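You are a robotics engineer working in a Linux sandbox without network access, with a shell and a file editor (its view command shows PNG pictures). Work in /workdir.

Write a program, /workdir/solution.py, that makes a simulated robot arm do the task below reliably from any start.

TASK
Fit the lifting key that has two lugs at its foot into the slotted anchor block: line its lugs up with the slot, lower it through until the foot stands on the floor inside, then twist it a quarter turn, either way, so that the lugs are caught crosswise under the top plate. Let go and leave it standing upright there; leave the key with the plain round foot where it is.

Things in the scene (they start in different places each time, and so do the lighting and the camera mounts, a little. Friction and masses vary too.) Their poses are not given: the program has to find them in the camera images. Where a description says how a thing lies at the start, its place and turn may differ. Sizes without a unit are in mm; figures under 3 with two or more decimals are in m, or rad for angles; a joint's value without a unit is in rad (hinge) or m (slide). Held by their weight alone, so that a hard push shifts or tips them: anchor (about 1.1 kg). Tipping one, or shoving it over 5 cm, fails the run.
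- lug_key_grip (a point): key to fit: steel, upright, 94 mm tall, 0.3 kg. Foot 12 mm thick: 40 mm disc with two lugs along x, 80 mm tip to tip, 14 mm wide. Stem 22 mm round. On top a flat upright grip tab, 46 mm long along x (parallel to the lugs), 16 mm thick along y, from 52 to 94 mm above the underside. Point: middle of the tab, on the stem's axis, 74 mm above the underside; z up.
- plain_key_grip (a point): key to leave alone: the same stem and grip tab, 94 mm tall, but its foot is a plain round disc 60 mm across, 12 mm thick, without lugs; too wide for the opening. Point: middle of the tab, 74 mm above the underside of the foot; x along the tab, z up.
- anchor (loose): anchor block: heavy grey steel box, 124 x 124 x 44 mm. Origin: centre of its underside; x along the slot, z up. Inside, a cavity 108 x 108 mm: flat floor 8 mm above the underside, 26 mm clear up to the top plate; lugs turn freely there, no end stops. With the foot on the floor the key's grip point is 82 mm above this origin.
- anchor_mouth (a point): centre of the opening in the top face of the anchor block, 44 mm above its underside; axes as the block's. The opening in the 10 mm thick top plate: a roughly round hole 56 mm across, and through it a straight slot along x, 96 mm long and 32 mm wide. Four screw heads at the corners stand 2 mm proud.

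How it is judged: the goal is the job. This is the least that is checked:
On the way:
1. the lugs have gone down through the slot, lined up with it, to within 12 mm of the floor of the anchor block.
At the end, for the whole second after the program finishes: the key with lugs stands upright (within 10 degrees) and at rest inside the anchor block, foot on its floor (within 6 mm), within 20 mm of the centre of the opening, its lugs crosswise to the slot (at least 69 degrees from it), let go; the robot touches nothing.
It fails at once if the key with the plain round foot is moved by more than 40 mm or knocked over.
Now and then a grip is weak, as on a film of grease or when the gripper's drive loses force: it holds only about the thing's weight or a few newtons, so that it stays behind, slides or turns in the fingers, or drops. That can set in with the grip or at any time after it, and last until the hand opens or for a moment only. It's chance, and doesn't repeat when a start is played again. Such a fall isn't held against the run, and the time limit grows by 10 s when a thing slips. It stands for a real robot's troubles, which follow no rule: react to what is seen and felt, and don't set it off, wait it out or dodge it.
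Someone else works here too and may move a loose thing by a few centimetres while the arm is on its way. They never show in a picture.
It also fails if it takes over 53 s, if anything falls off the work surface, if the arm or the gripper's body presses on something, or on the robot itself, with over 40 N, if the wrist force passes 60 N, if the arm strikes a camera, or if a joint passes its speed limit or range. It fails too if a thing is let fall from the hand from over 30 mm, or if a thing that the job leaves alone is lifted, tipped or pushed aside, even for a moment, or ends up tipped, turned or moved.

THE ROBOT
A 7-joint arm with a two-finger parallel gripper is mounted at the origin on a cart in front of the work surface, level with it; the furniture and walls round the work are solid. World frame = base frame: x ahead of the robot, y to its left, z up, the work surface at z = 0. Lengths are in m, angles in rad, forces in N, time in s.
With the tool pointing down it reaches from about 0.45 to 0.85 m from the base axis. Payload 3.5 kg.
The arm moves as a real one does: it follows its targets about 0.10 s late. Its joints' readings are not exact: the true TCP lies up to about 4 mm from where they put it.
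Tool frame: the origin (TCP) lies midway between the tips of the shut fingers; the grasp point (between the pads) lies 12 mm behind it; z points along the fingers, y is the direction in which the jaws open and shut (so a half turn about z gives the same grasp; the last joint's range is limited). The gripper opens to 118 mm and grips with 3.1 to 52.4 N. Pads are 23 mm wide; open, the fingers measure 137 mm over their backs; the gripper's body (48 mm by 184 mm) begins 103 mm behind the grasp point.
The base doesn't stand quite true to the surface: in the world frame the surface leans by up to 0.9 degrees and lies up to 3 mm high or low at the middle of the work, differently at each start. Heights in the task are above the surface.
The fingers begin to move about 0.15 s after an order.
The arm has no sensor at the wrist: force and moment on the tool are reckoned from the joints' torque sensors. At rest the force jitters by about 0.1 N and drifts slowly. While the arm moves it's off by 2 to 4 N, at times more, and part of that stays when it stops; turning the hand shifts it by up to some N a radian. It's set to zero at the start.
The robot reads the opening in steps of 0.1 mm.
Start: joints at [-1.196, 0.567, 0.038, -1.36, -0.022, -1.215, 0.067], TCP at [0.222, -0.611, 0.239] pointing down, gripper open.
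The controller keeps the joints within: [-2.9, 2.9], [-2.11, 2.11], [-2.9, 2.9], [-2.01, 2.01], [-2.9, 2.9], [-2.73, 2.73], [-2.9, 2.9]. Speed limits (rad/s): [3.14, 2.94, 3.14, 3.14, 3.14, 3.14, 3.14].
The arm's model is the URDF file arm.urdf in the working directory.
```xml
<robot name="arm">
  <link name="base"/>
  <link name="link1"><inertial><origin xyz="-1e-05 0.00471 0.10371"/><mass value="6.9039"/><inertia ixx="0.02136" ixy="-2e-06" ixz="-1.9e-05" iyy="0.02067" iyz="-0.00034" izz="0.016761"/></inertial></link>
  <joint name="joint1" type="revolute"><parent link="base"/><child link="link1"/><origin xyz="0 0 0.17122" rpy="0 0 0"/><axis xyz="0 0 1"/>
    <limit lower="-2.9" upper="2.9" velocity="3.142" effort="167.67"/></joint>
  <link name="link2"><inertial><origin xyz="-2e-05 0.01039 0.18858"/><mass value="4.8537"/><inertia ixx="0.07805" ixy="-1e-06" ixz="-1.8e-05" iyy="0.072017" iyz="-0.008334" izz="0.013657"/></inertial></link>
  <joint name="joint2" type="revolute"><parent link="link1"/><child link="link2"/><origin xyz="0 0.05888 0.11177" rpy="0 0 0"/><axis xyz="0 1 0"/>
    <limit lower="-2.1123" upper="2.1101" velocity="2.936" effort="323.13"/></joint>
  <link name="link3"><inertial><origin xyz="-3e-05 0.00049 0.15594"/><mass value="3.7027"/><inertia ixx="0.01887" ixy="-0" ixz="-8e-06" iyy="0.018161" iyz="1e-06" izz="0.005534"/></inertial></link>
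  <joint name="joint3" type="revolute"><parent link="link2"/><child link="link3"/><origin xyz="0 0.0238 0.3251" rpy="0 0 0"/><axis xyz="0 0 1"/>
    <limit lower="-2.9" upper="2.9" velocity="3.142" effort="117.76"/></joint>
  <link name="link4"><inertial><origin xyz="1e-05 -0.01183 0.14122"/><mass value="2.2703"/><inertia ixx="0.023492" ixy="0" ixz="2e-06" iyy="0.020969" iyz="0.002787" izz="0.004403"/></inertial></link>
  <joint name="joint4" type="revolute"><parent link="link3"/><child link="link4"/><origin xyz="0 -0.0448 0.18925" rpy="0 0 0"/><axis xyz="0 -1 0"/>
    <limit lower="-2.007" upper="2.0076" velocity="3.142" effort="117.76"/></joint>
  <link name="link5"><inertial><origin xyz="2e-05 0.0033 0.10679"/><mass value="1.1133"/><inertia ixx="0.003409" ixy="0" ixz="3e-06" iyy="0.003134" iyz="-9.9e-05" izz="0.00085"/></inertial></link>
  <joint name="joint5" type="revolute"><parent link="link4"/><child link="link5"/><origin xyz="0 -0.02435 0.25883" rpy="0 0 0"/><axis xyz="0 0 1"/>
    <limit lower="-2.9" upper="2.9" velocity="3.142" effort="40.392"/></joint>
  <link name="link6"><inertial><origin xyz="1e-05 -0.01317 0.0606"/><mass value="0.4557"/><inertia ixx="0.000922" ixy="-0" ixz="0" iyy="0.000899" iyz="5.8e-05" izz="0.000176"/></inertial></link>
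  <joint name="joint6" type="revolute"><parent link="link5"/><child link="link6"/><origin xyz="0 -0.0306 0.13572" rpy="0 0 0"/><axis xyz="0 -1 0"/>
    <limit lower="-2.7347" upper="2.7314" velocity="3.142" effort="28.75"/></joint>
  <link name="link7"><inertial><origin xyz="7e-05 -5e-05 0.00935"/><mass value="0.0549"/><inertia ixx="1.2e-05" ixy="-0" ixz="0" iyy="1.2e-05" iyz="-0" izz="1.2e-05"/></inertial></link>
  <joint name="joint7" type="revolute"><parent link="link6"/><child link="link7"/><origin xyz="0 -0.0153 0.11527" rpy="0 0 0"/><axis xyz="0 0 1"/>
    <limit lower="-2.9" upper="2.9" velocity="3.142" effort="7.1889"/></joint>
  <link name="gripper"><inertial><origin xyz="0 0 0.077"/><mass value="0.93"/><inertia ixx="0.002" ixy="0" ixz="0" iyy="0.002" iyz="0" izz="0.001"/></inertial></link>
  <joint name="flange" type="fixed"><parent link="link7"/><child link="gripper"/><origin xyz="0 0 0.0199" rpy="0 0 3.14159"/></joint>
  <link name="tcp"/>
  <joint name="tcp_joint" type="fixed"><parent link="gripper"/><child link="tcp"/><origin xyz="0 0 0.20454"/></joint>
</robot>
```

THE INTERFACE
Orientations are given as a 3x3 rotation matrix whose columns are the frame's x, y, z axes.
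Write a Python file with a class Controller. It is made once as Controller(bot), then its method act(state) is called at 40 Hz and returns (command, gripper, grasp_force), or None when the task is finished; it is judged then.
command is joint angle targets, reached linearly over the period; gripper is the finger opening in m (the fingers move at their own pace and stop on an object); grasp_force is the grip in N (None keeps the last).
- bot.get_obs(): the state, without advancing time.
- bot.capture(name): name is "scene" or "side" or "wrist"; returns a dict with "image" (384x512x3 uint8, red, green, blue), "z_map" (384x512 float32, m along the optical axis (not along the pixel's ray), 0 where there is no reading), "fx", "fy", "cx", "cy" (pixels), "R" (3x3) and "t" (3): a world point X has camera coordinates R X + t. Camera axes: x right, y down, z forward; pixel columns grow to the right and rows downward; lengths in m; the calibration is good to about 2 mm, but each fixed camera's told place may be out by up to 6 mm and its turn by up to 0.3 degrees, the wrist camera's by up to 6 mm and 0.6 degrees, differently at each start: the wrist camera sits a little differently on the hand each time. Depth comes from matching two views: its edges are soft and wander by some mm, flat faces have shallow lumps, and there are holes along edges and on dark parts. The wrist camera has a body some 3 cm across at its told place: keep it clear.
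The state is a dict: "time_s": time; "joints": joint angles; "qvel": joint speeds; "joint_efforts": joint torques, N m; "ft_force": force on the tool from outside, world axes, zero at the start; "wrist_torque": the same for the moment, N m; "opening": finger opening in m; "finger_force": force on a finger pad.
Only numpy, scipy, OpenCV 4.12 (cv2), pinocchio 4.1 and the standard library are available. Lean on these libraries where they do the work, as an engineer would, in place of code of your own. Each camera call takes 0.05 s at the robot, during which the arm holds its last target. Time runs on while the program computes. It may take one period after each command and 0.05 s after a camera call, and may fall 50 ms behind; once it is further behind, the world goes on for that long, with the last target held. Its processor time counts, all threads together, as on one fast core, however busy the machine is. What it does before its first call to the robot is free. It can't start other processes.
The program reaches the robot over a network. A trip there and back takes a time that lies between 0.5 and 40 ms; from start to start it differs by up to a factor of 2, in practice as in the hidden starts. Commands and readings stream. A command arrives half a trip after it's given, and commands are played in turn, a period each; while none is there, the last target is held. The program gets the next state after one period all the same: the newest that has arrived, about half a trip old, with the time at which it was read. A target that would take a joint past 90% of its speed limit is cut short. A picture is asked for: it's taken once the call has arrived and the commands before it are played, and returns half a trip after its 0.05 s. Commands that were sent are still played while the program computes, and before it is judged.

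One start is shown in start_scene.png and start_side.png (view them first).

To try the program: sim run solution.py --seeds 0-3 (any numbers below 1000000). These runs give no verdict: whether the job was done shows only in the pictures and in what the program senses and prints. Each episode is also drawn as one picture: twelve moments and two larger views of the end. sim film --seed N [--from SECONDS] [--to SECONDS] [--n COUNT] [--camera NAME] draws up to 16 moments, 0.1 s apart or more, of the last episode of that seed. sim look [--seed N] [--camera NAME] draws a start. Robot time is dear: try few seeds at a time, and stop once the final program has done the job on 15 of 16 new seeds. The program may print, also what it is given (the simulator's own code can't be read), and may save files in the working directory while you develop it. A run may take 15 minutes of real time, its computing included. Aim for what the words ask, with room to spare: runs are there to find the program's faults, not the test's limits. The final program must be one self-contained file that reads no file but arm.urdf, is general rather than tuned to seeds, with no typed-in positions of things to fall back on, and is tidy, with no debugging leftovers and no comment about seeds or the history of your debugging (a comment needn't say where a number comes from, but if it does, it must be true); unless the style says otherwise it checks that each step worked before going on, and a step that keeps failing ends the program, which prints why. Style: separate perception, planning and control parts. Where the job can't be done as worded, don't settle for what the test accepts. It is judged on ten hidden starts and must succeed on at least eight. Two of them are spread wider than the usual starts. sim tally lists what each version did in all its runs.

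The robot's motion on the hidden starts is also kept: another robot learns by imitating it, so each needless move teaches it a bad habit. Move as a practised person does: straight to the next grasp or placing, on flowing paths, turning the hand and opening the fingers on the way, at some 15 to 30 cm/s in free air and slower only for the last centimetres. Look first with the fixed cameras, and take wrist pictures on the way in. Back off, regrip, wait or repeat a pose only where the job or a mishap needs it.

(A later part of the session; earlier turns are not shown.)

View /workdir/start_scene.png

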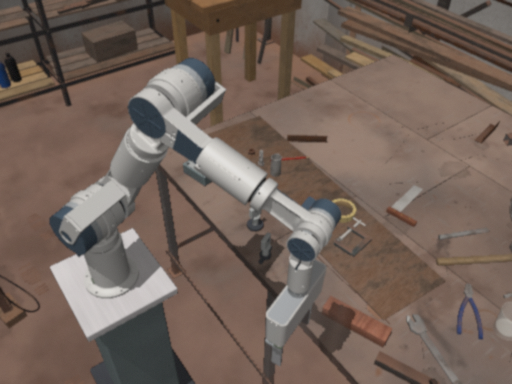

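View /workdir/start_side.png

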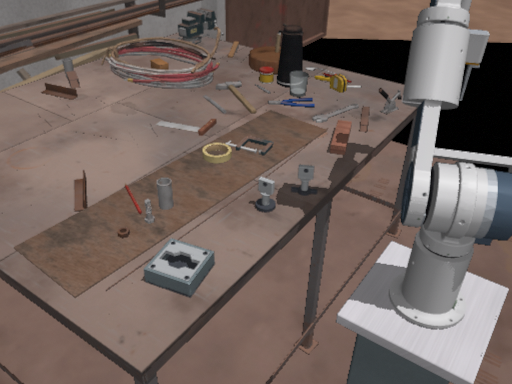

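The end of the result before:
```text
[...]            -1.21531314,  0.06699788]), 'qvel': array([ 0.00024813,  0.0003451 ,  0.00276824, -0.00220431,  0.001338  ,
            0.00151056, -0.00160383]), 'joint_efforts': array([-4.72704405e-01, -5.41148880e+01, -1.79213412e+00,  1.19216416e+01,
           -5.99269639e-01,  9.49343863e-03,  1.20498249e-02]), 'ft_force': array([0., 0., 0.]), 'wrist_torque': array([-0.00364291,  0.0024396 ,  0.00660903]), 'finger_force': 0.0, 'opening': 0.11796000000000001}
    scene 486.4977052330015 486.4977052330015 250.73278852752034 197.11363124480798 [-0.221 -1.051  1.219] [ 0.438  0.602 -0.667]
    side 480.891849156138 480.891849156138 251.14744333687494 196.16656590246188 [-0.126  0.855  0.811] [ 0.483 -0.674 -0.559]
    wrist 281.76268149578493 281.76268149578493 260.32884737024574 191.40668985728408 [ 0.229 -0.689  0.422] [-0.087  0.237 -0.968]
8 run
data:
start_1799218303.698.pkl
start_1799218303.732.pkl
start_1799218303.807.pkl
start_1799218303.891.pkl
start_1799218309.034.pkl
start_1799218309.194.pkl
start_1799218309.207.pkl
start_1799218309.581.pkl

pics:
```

```bash
cd /workdir; cd data; mv start_1799218303.891.pkl s0.pkl; mv start_1799218303.807.pkl s1.pkl; mv start_1799218303.732.pkl s2.pkl; mv start_1799218303.698.pkl s3.pkl; mv *9.194.pkl s4.pkl; mv *9.034.pkl s5.pkl; mv *9.207.pkl s6.pkl; mv *9.581.pkl s7.pkl; cd ..
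cat > viz.py <<'E'
import pickle, numpy as np, cv2
def cloud(c):
    z=c['z_map']; v,u=np.mgrid[:z.shape[0],:z.shape[1]]
    P=np.stack([(u-c['cx'])/c['fx']*z,(v-c['cy'])/c['fy']*z,z],-1)
    return (P-c['t'])@c['R'], z>0
def hcol(c,lo=-0.02,hi=0.12):
    W,ok=cloud(c); h=np.clip((W[...,2]-lo)/(hi-lo),0,1)
    im=cv2.applyColorMap((h*255).astype(np.uint8),cv2.COLORMAP_TURBO); im[~ok]=0; return im
if __name__=="__main__":
  for cam in ('side','scene'):
    ims=[pickle.load(open(f'data/s{i}.pkl','rb'))[cam]['image'][...,::-1] for i in range(8)]
    ims.append(pickle.load(open(f'data/s0.pkl','rb'))['wrist']['image'][...,::-1])
    cv2.imwrite(f'{cam}_all.png',np.vstack([np.hstack(ims[i:i+3]) for i in (0,3,6)]))
  d=pickle.load(open('data/s0.pkl','rb'))
  cv2.imwrite('h.png',cv2.resize(np.hstack([hcol(d['side']),hcol(d['scene'])]),None,fx=2,fy=2,interpolation=0))
E
python3 viz.py
```

View /workdir/side_all.png

View /workdir/scene_all.png

View /workdir/h.png

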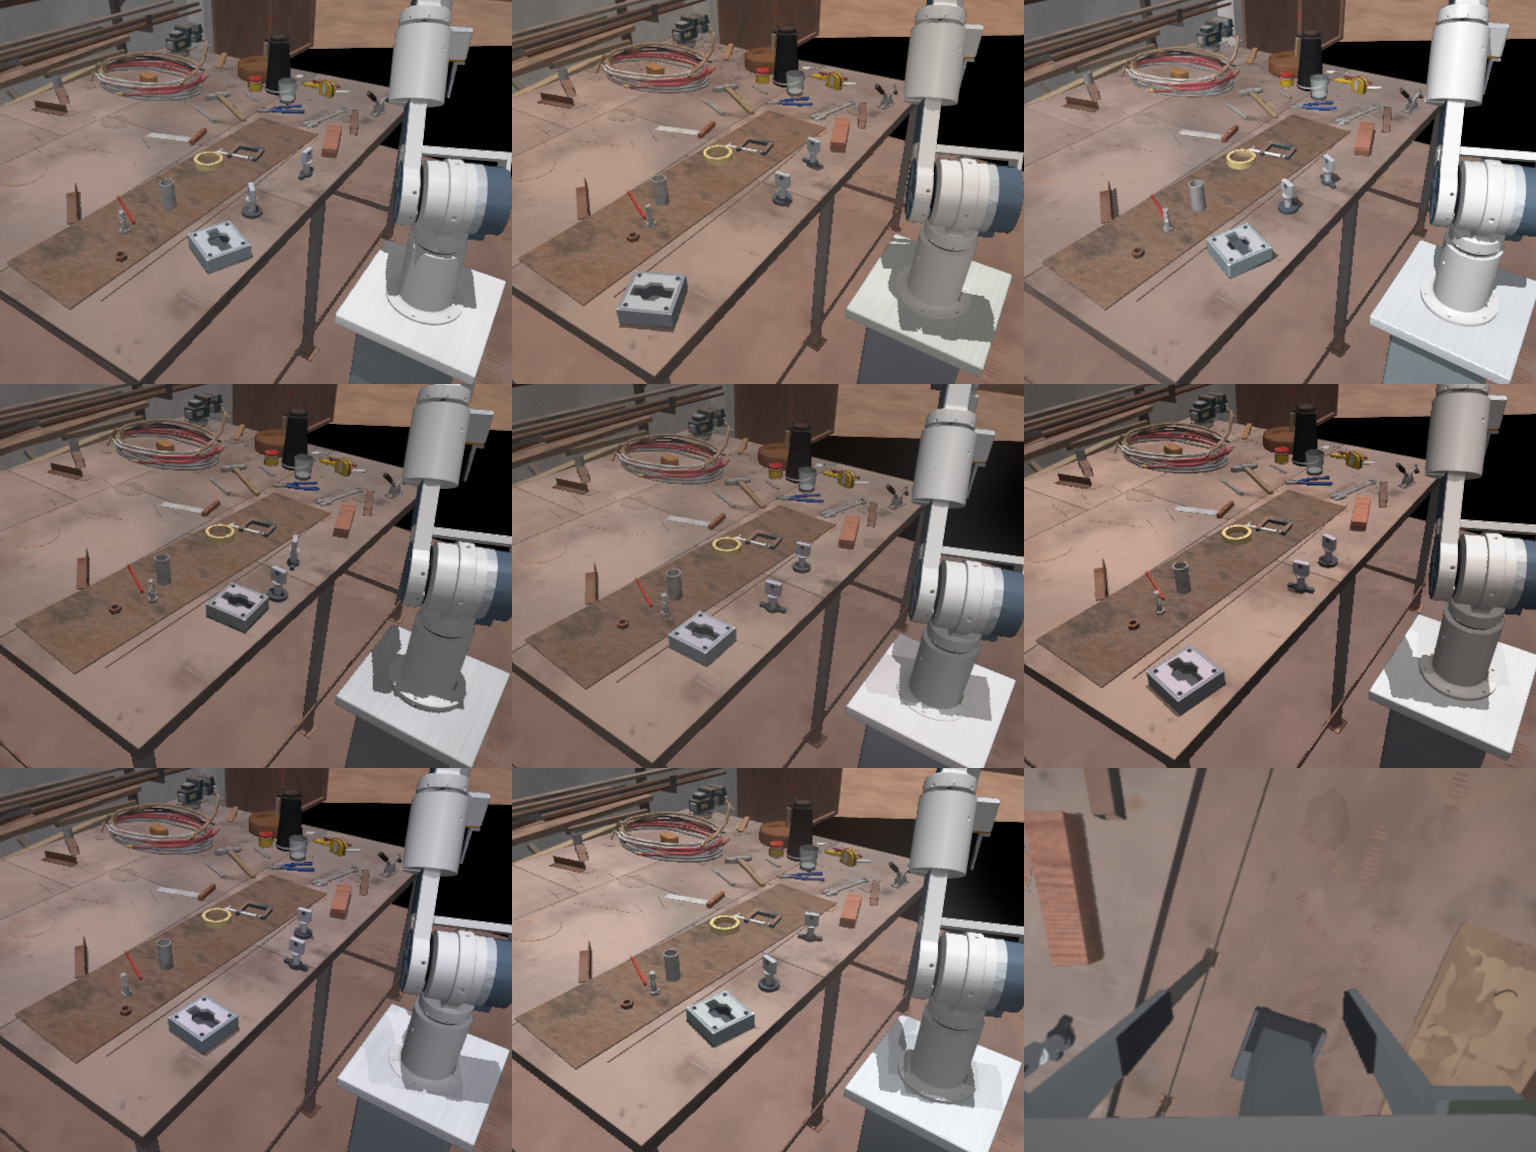

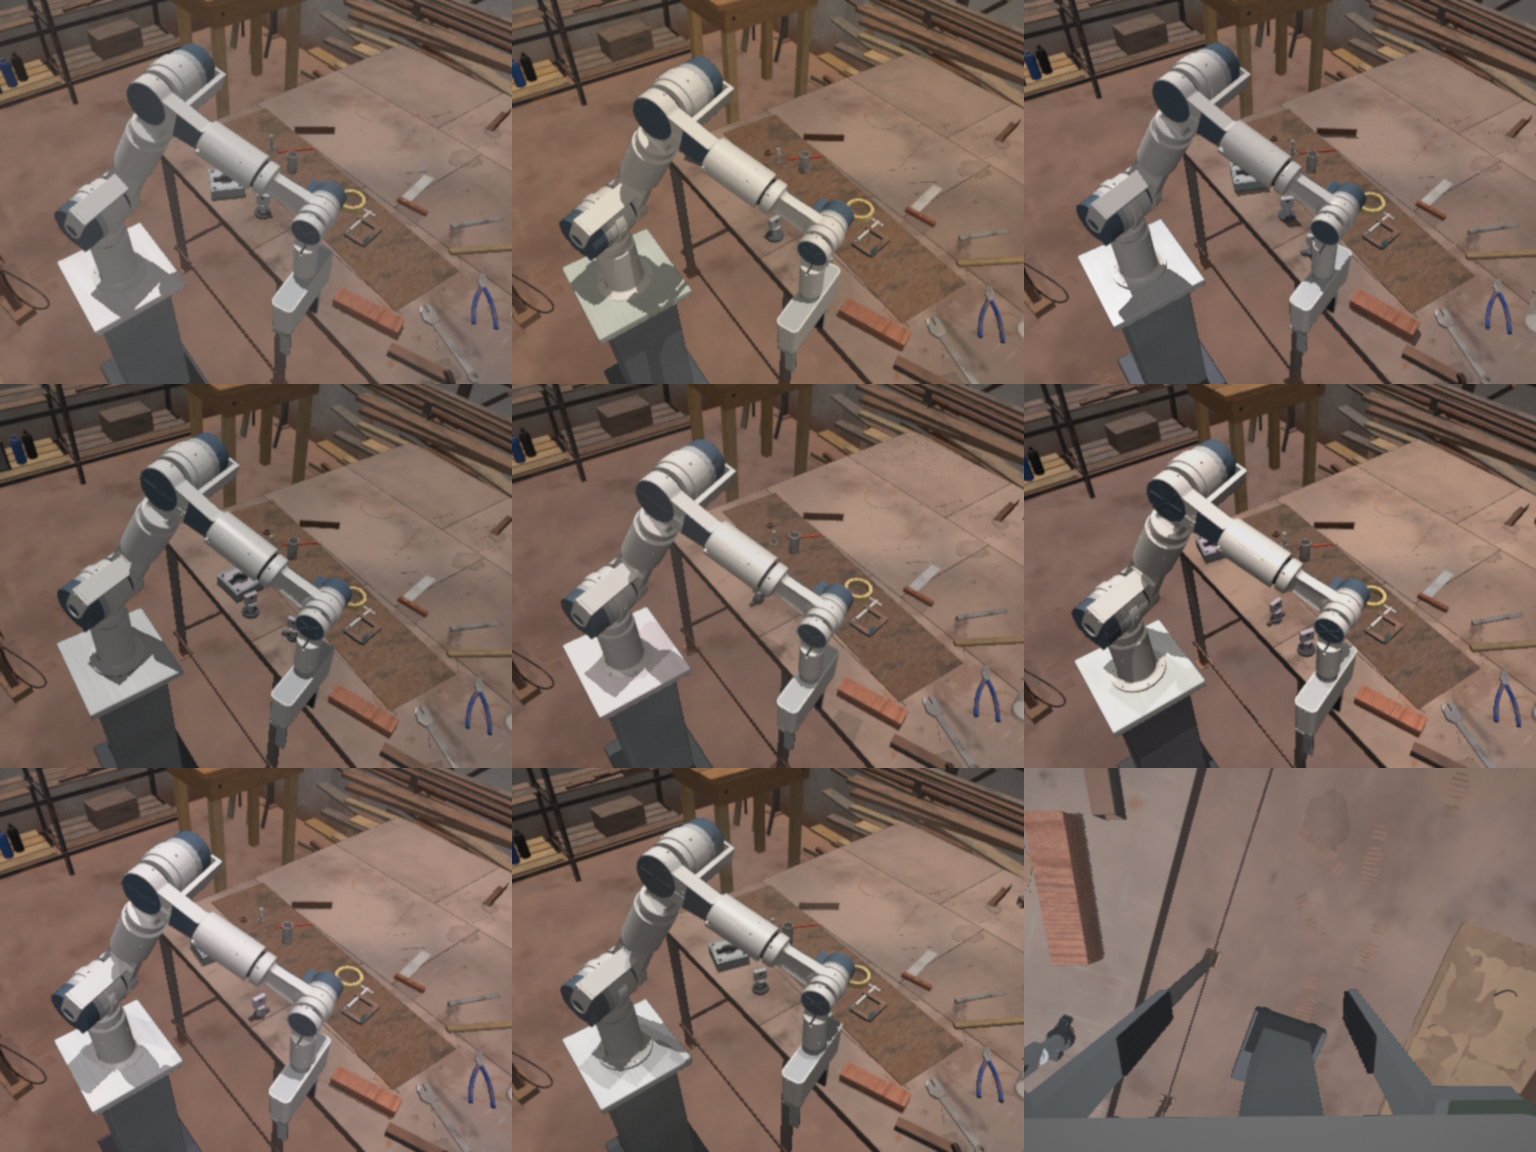

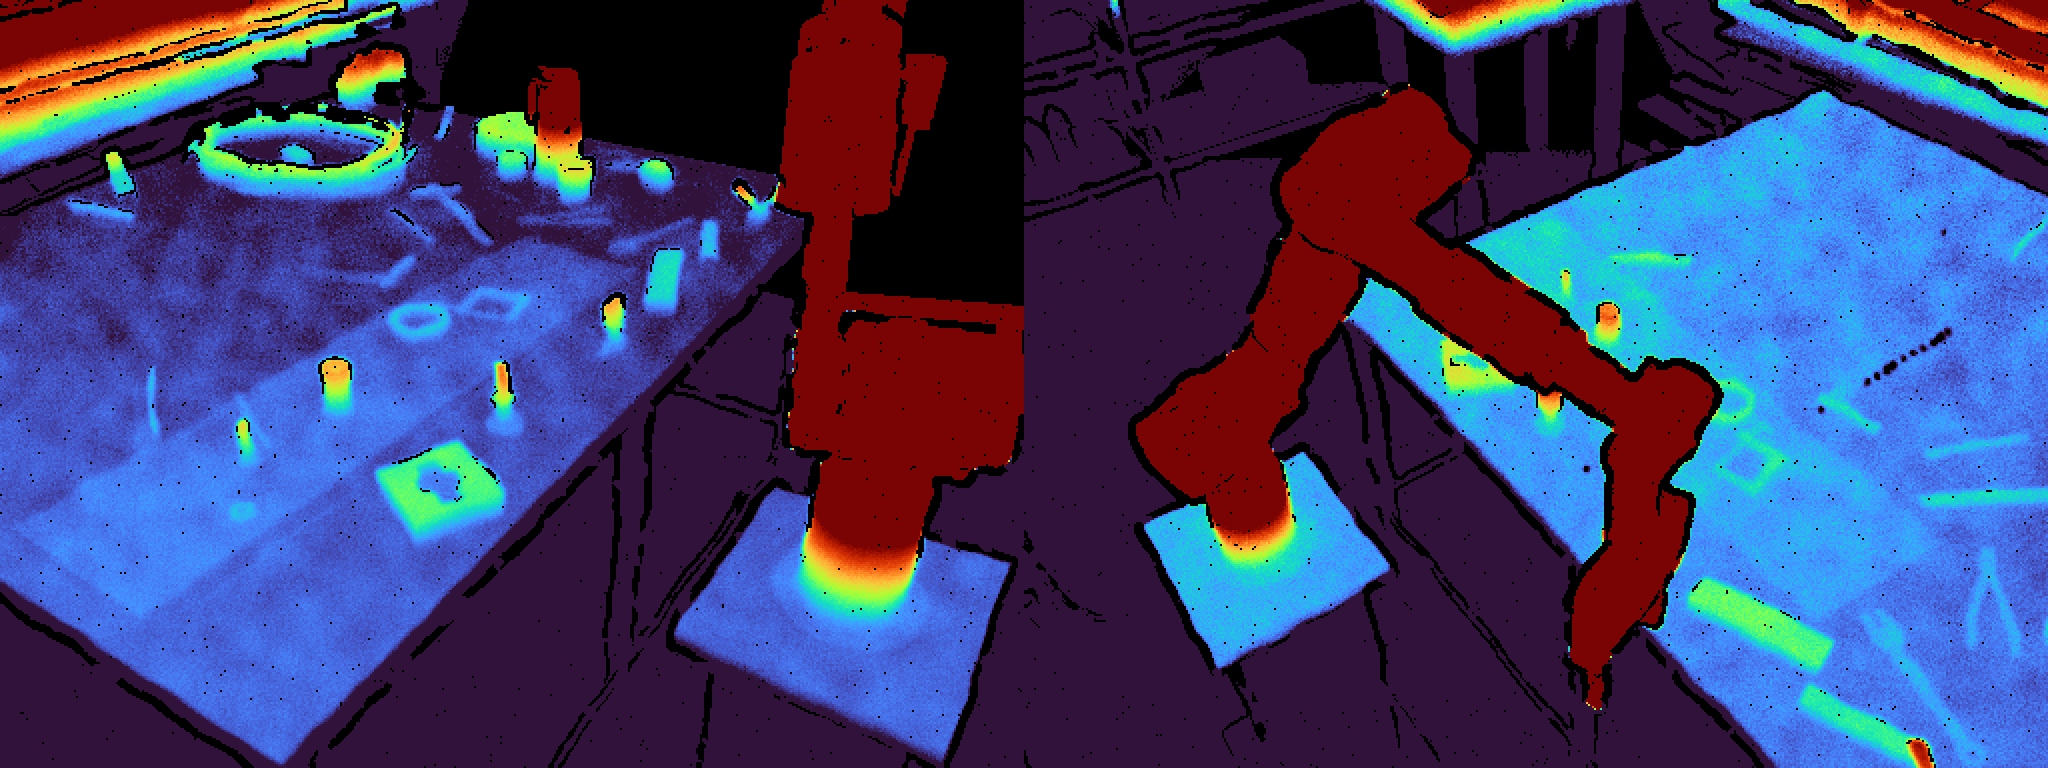

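```bash
cd /workdir; cat > v2.py <<'E'
from viz import *
rows=[]
for i in range(8):
    c=pickle.load(open(f'data/s{i}.pkl','rb'))['side']
    W,ok=cloud(c)
    m=ok&(W[...,0]>.4)&(W[...,0]<.9)&(abs(W[...,1])<.6)&(abs(W[...,2])<.02)
    P=W[m]
    for t in (.02,.008,.004,.003):
        A=np.c_[P[:,:2]-[.6,0],np.ones(len(P))]; k=np.linalg.lstsq(A,P[:,2],rcond=None)[0]; P=P[abs(A@k-P[:,2])<t]
    h=W[...,2]-((W[...,0]-.6)*k[0]+W[...,1]*k[1]+k[2])
    print(i,k.round(4))
    mm=(ok&(h>.03)&(h<.2)&(W[...,0]>.3)&(W[...,0]<1)&(abs(W[...,1])<.7)).astype(np.uint8)
    n,l=cv2.connectedComponents(mm)
    for j in range(1,n):
        s=l==j
        if s.sum()>20: print('   ',s.sum(),np.median(W[s],0).round(3),np.percentile(h[s],[50,95,100]).round(3))
    im=cv2.applyColorMap((np.clip((h+.01)/.11,0,1)*255).astype(np.uint8),cv2.COLORMAP_TURBO); im[~ok]=0
    rows.append(np.vstack([c['image'][125:235,225:335,::-1],im[125:235,225:335]]))
cv2.imwrite('h.png',cv2.resize(np.vstack([np.hstack(rows[:4]),np.hstack(rows[4:])]),None,fx=4,fy=4,interpolation=0))
E
python3 v2.py
```

View /workdir/h.png

```text
0 [ 0.0143  0.0087 -0.0052]
    269 [ 0.506 -0.562  0.023] [0.035 0.039 0.042]
    150 [ 0.487 -0.331  0.053] [0.063 0.087 0.09 ]
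    276 [0.729 0.056 0.063] [0.066 0.08  0.084]
    167 [ 0.516 -0.056  0.056] [0.063 0.092 0.096]
    75 [0.762 0.209 0.046] [0.047 0.066 0.07 ]
    1323 [0.48  0.139 0.036] [0.042 0.046 0.048]
1 [ 0.0042 -0.004   0.0036]
    279 [ 0.503 -0.562  0.039] [0.033 0.037 0.039]
    157 [ 0.502 -0.354  0.071] [0.066 0.084 0.087]
    269 [ 0.485 -0.122  0.07 ] [0.067 0.092 0.095]
    294 [0.77  0.086 0.066] [0.062 0.078 0.081]
    71 [0.727 0.174 0.048] [0.045 0.065 0.067]
    2024 [0.51  0.395 0.044] [0.043 0.047 0.049]
2 [ 0.0251  0.0133 -0.0038]
    237 [ 0.515 -0.549  0.021] [0.034 0.039 0.043]
    165 [ 0.5   -0.261  0.056] [0.066 0.09  0.096]
    201 [ 0.524 -0.072  0.062] [0.069 0.092 0.094]
    284 [0.742 0.072 0.065] [0.064 0.079 0.084]
    75 [0.753 0.192 0.049] [0.046 0.065 0.067]
    1399 [0.514 0.175 0.038] [0.042 0.046 0.049]
3 [ 0.0335 -0.0041  0.0073]
    157 [ 0.491 -0.528  0.038] [0.033 0.036 0.04 ]
    107 [ 0.511 -0.234  0.063] [0.058 0.086 0.091]
    287 [0.746 0.093 0.079] [0.068 0.08  0.083]
    253 [ 0.455 -0.062  0.07 ] [0.067 0.09  0.094]
    68 [0.714 0.173 0.06 ] [0.05  0.066 0.068]
    1211 [0.493 0.083 0.044] [0.041 0.045 0.048]
4 [ 0.0061 -0.0026 -0.003 ]
    268 [ 0.512 -0.564  0.031] [0.033 0.037 0.039]
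    216 [ 0.535 -0.277  0.064] [0.067 0.086 0.092]
    283 [0.738 0.096 0.062] [0.065 0.082 0.085]
    255 [ 0.485 -0.036  0.066] [0.069 0.09  0.094]
    56 [0.707 0.167 0.046] [0.048 0.066 0.067]
    1379 [0.54  0.207 0.037] [0.041 0.045 0.048]
5 [ 0.0188  0.0123 -0.0012]
    216 [ 0.508 -0.559  0.022] [0.032 0.036 0.038]
    196 [ 0.473 -0.253  0.06 ] [0.067 0.089 0.092]
    302 [0.745 0.105 0.066] [0.063 0.08  0.084]
    253 [ 0.471 -0.086  0.063] [0.068 0.088 0.091]
    89 [0.737 0.208 0.052] [0.048 0.066 0.069]
    2112 [0.494 0.377 0.044] [0.043 0.047 0.05 ]
6 [0.0107 0.0007 0.0059]
    280 [ 0.502 -0.552  0.039] [0.035 0.039 0.043]
    198 [ 0.518 -0.315  0.072] [0.067 0.088 0.092]
    218 [ 0.447 -0.146  0.073] [0.068 0.09  0.095]
    316 [0.748 0.084 0.072] [0.065 0.079 0.084]
    75 [0.751 0.238 0.058] [0.05  0.07  0.073]
    1574 [0.486 0.232 0.047] [0.043 0.047 0.05 ]
7 [0.0258 0.0104 0.0051]
    264 [ 0.502 -0.551  0.03 ] [0.033 0.036 0.038]
    201 [ 0.539 -0.333  0.066] [0.066 0.088 0.09 ]
    313 [0.725 0.104 0.072] [0.063 0.081 0.083]
    228 [ 0.492 -0.037  0.07 ] [0.068 0.091 0.095]
    61 [0.72  0.182 0.058] [0.048 0.066 0.068]
    1489 [0.491 0.18  0.046] [0.042 0.046 0.049]
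```

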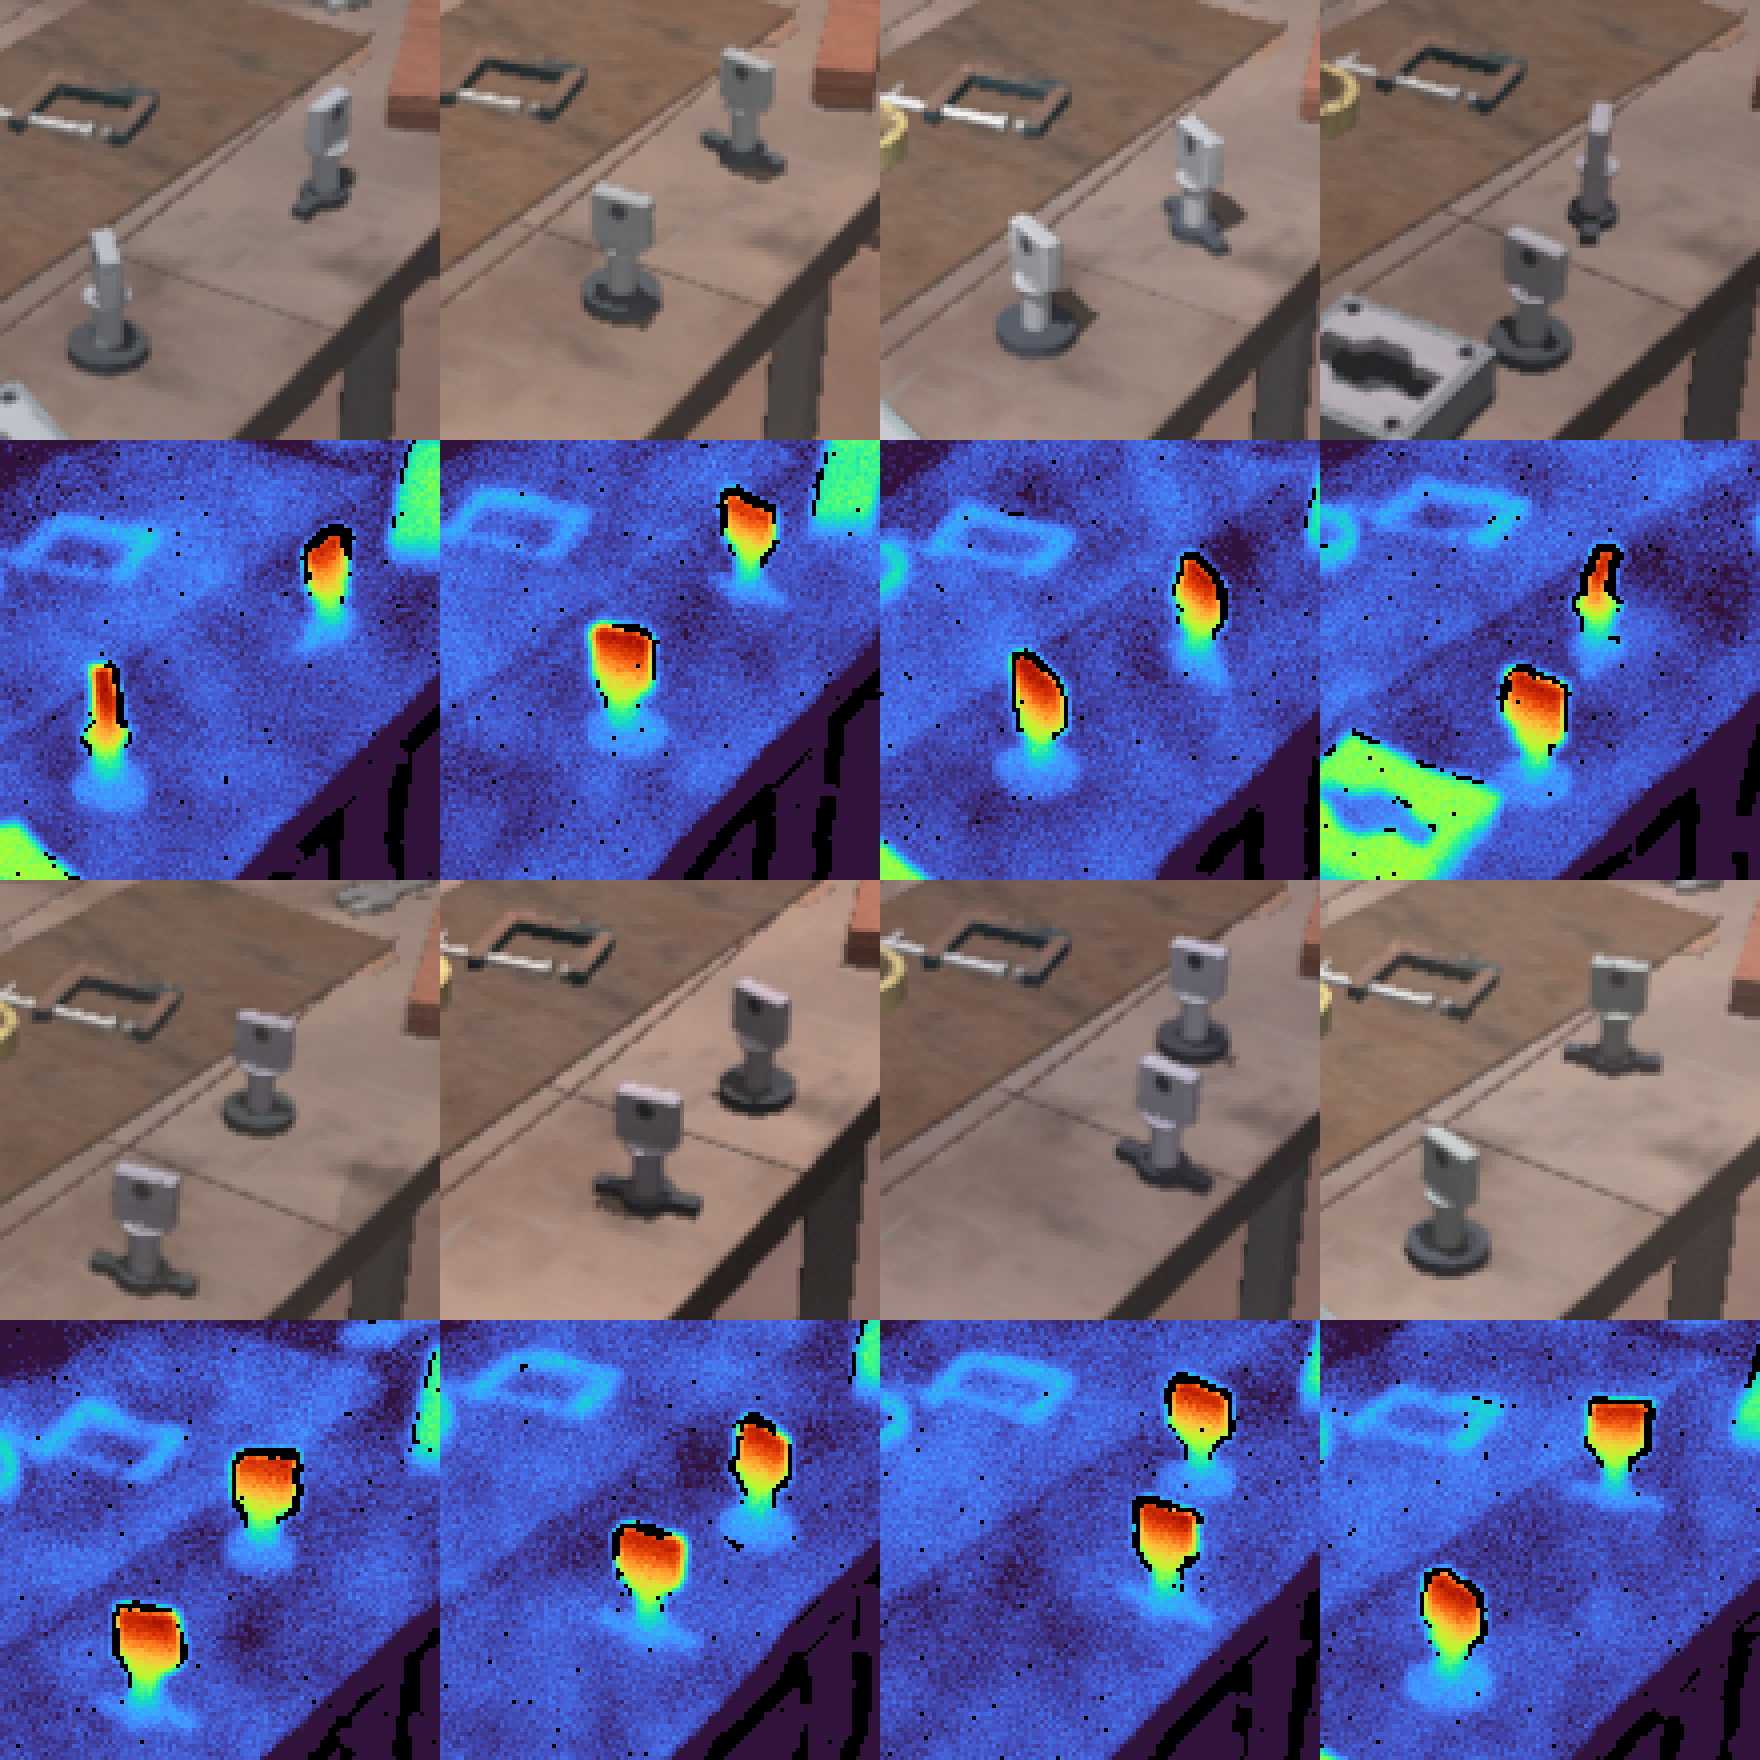

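```bash
cd /workdir; cat > kin.py <<'E'
import pinocchio as pin, numpy as np, pickle
from scipy.optimize import minimize
m=pin.buildModelFromUrdf('arm.urdf'); d=m.createData(); f=m.getFrameId('tcp')
def fk(q):
    pin.framesForwardKinematics(m,d,np.array(q,float)); return d.oMf[f].copy()
if __name__=="__main__":
    s=pickle.load(open('data/s0.pkl','rb')); T=fk(s['state']['joints']); print(T)
    c=s['wrist']; print(T.rotation.T@(-c['R'].T@c['t']-T.translation)); print((T.rotation.T@c['R'].T).round(3))
    for z in (.062,.12,.2):
      for q3 in (-1.2,-.9,-.6,-.3,0,.3,.6,.9,1.2):
        full=lambda x:[0,x[0],q3,-1.97,x[1],x[2],0]
        r=minimize(lambda x:(fk(full(x)).translation[2]-z)**2*10+np.sum(fk(full(x)).rotation[:2,2]**2),[.3,0,-.9])
        T=fk(full(r.x)); print(z,q3,np.hypot(*T.translation[:2]).round(3),r.x.round(2),np.arctan2(T.translation[1],T.translation[0]).round(2),round(r.fun,6))
E
python3 kin.py
```

```text
  R =
    0.340872     -0.94011   -0.0004279
   -0.940109    -0.340872   0.00128366
 -0.00135264 -3.52906e-05    -0.999999
  p =  0.221487 -0.610796   0.23777

[ 0.07570798  0.01926862 -0.1844147 ]
[[-0.001 -0.968 -0.251]
 [ 1.    -0.001  0.001]
 [-0.001 -0.251  0.968]]
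0.062 -1.2 0.407 [ 1.06  1.18 -1.07] -0.73 0.0
0.062 -0.9 0.42 [ 0.83  0.91 -0.82] -0.64 0.0
0.062 -0.6 0.442 [ 0.68  0.6  -0.68] -0.48 0.0
0.062 -0.3 0.47 [ 0.59  0.29 -0.62] -0.28 0.0
0.062 0 0.499 [ 0.55 -0.   -0.62] -0.06 0.0
0.062 0.3 0.528 [ 0.54 -0.25 -0.66] 0.16 0.0
0.062 0.6 0.554 [ 0.57 -0.47 -0.74] 0.37 0.0
0.062 0.9 0.576 [ 0.65 -0.68 -0.86] 0.57 0.0
0.062 1.2 0.593 [ 0.78 -0.87 -1.03] 0.74 0.0
0.12 -1.2 0.391 [ 0.88  0.99 -1.04] -0.79 0.0
0.12 -0.9 0.407 [ 0.67  0.7  -0.85] -0.69 0.0
0.12 -0.6 0.429 [ 0.54  0.43 -0.76] -0.51 0.0
0.12 -0.3 0.455 [ 0.46  0.2  -0.74] -0.3 0.0
0.12 0 0.482 [ 0.43  0.   -0.74] -0.07 0.0
0.12 0.3 0.509 [ 0.43 -0.18 -0.77] 0.16 0.0
0.12 0.6 0.534 [ 0.45 -0.34 -0.82] 0.38 0.0
0.12 0.9 0.556 [ 0.51 -0.51 -0.9 ] 0.58 0.0
0.12 1.2 0.574 [ 0.63 -0.69 -1.03] 0.76 0.0
0.2 -1.2 0.357 [ 0.61  0.67 -1.04] -0.92 0.0
0.2 -0.9 0.375 [ 0.43  0.42 -0.94] -0.79 0.0
0.2 -0.6 0.397 [ 0.33  0.23 -0.91] -0.57 0.0
0.2 -0.3 0.42 [ 0.28  0.1  -0.91] -0.32 0.0
0.2 0 0.445 [ 0.26 -0.   -0.91] -0.07 0.0
0.2 0.3 0.469 [ 0.25 -0.09 -0.93] 0.17 0.0
0.2 0.6 0.493 [ 0.27 -0.19 -0.95] 0.41 0.0
0.2 0.9 0.515 [ 0.31 -0.29 -0.99] 0.62 0.0
0.2 1.2 0.533 [ 0.4  -0.43 -1.06] 0.81 0.0
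```

```bash
cd /workdir; cat > explore.py <<'E'
import pickle, time, numpy as np, cv2, pinocchio as pin
m=pin.buildModelFromUrdf('arm.urdf'); d=m.createData(); f=m.getFrameId('tcp')
def rot(y): c,s=np.cos(y),np.sin(y); return np.array([[c,s,0],[s,-c,0],[0,0,-1.]])
def ik(p,q):
    q=q.copy(); q[2]=p[4]; T=pin.SE3(rot(p[3]),p[:3].copy()); fr=[0,1,3,4,5,6]
    for _ in range(6):
        J=pin.computeFrameJacobian(m,d,q,f); pin.framesForwardKinematics(m,d,q)
        q[fr]+=np.linalg.solve(J[:,fr],pin.log6(d.oMf[f].actInv(T)).vector)
    return q
def cloud(c):
    z=c['z_map']; v,u=np.mgrid[:z.shape[0],:z.shape[1]]
    P=np.stack([(u-c['cx'])/c['fx']*z,(v-c['cy'])/c['fy']*z,z],-1)
    return (P-c['t'])@c['R'], z>0
class Controller:
    def __init__(s,bot): s.bot=bot; s.g=None; s.log=[]; s.pics=[]; s.op=.06; s.F=40
    def act(s,st):
        s.st=st
        if s.g is None: s.g=s.run()
        try: next(s.g)
        except StopIteration:
            pickle.dump((s.log,s.pics),open(f'data/ex_{time.time():.2f}.pkl','wb')); return None
        s.log.append((st,s.p.copy(),s.q.copy(),s.op)); return s.q,s.op,s.F
    def snap(s,n='wrist'): s.pics.append((n,s.st,s.bot.capture(n),s.p.copy())); return s.pics[-1][2]
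    def go(s,p,T,snaps=()):
        a=s.p.copy(); n=int(T*40)
        for i in range(1,n+1):
            u=i/n; s.p=a+(np.array(p)-a)*(10*u**3-15*u**4+6*u**5); s.q=ik(s.p,s.q); yield
            if any(int(k*n)==i for k in snaps): s.snap()
    def run(s):
        s.q=s.st['joints'].copy(); pin.framesForwardKinematics(m,d,s.q); T=d.oMf[f]
        s.p=np.r_[T.translation,np.arctan2(T.rotation[1,0],T.rotation[0,0]),s.q[2]]
        W,ok=cloud(s.snap('side'))
        k=W[ok&(W[...,0]>.4)&(W[...,0]<.6)&(W[...,1]<-.2)&(W[...,1]>-.45)&(W[...,2]>.06)&(W[...,2]<.11)]
        a=W[ok&(W[...,0]>.4)&(W[...,0]<.6)&(W[...,1]>.07)&(W[...,1]<.5)&(W[...,2]>.03)&(W[...,2]<.06)]
        k=np.median(k,0); a=a.mean(0); yaw=0.1
        yield from s.go([k[0],k[1],.17,yaw,-.7],2,(.5,.7,.85))
        yield from s.go([k[0],k[1],.11,yaw,-.7],.8,(.5,))
        yield from s.go(s.p,.4); s.snap()
        yield from s.go([k[0],k[1],.066,yaw,-.7],.8)
        s.op=0
        yield from s.go(s.p,1); s.snap()
        yield from s.go([k[0],k[1],.19,yaw,-.7],1); s.snap(); s.snap('side')
        yield from s.go([a[0],a[1],.19,yaw+.5,-.7],3,(.6,.7,.8))
        yield from s.go([a[0],a[1],.135,yaw+.5,-.7],.8)
        yield from s.go(s.p,.4); s.snap(); s.snap('side'); s.snap('scene')
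E
sim run explore.py --seeds 1; ls data pics; cat > v3.py <<'E'
from viz import *; import glob
log,pics=pickle.load(open(sorted(glob.glob('data/ex_*'))[-1],'rb'))
w=[p[2] for p in pics if p[0]=='wrist']; print(len(w))
w+= [pics[-2][2]]
g=lambda ims:np.vstack([np.hstack(ims[i:i+4]) for i in (0,4,8)])
cv2.imwrite('a.png',g([c['image'][...,::-1] for c in w])); cv2.imwrite('h.png',g([hcol(c,-.01,.2 if i>5 else .11) for i,c in enumerate(w)]))
E
python3 v3.py
```

View /workdir/a.png

View /workdir/h.png

```text
seed 1: ran (12.29 s)
  peaks (forces smoothed over 0.04 s; joint_speed as a share of its limit): {'wrist_N': 5.47, 'joint_speed': 0.32}
seed 1 drawn, picture: /workdir/pics/film_9_1.png
1 run
data:
ex_1799218491.79.pkl
s0.pkl
s1.pkl
s2.pkl
s3.pkl
s4.pkl
s5.pkl
s6.pkl
s7.pkl

pics:
film_9_1.png
11
```

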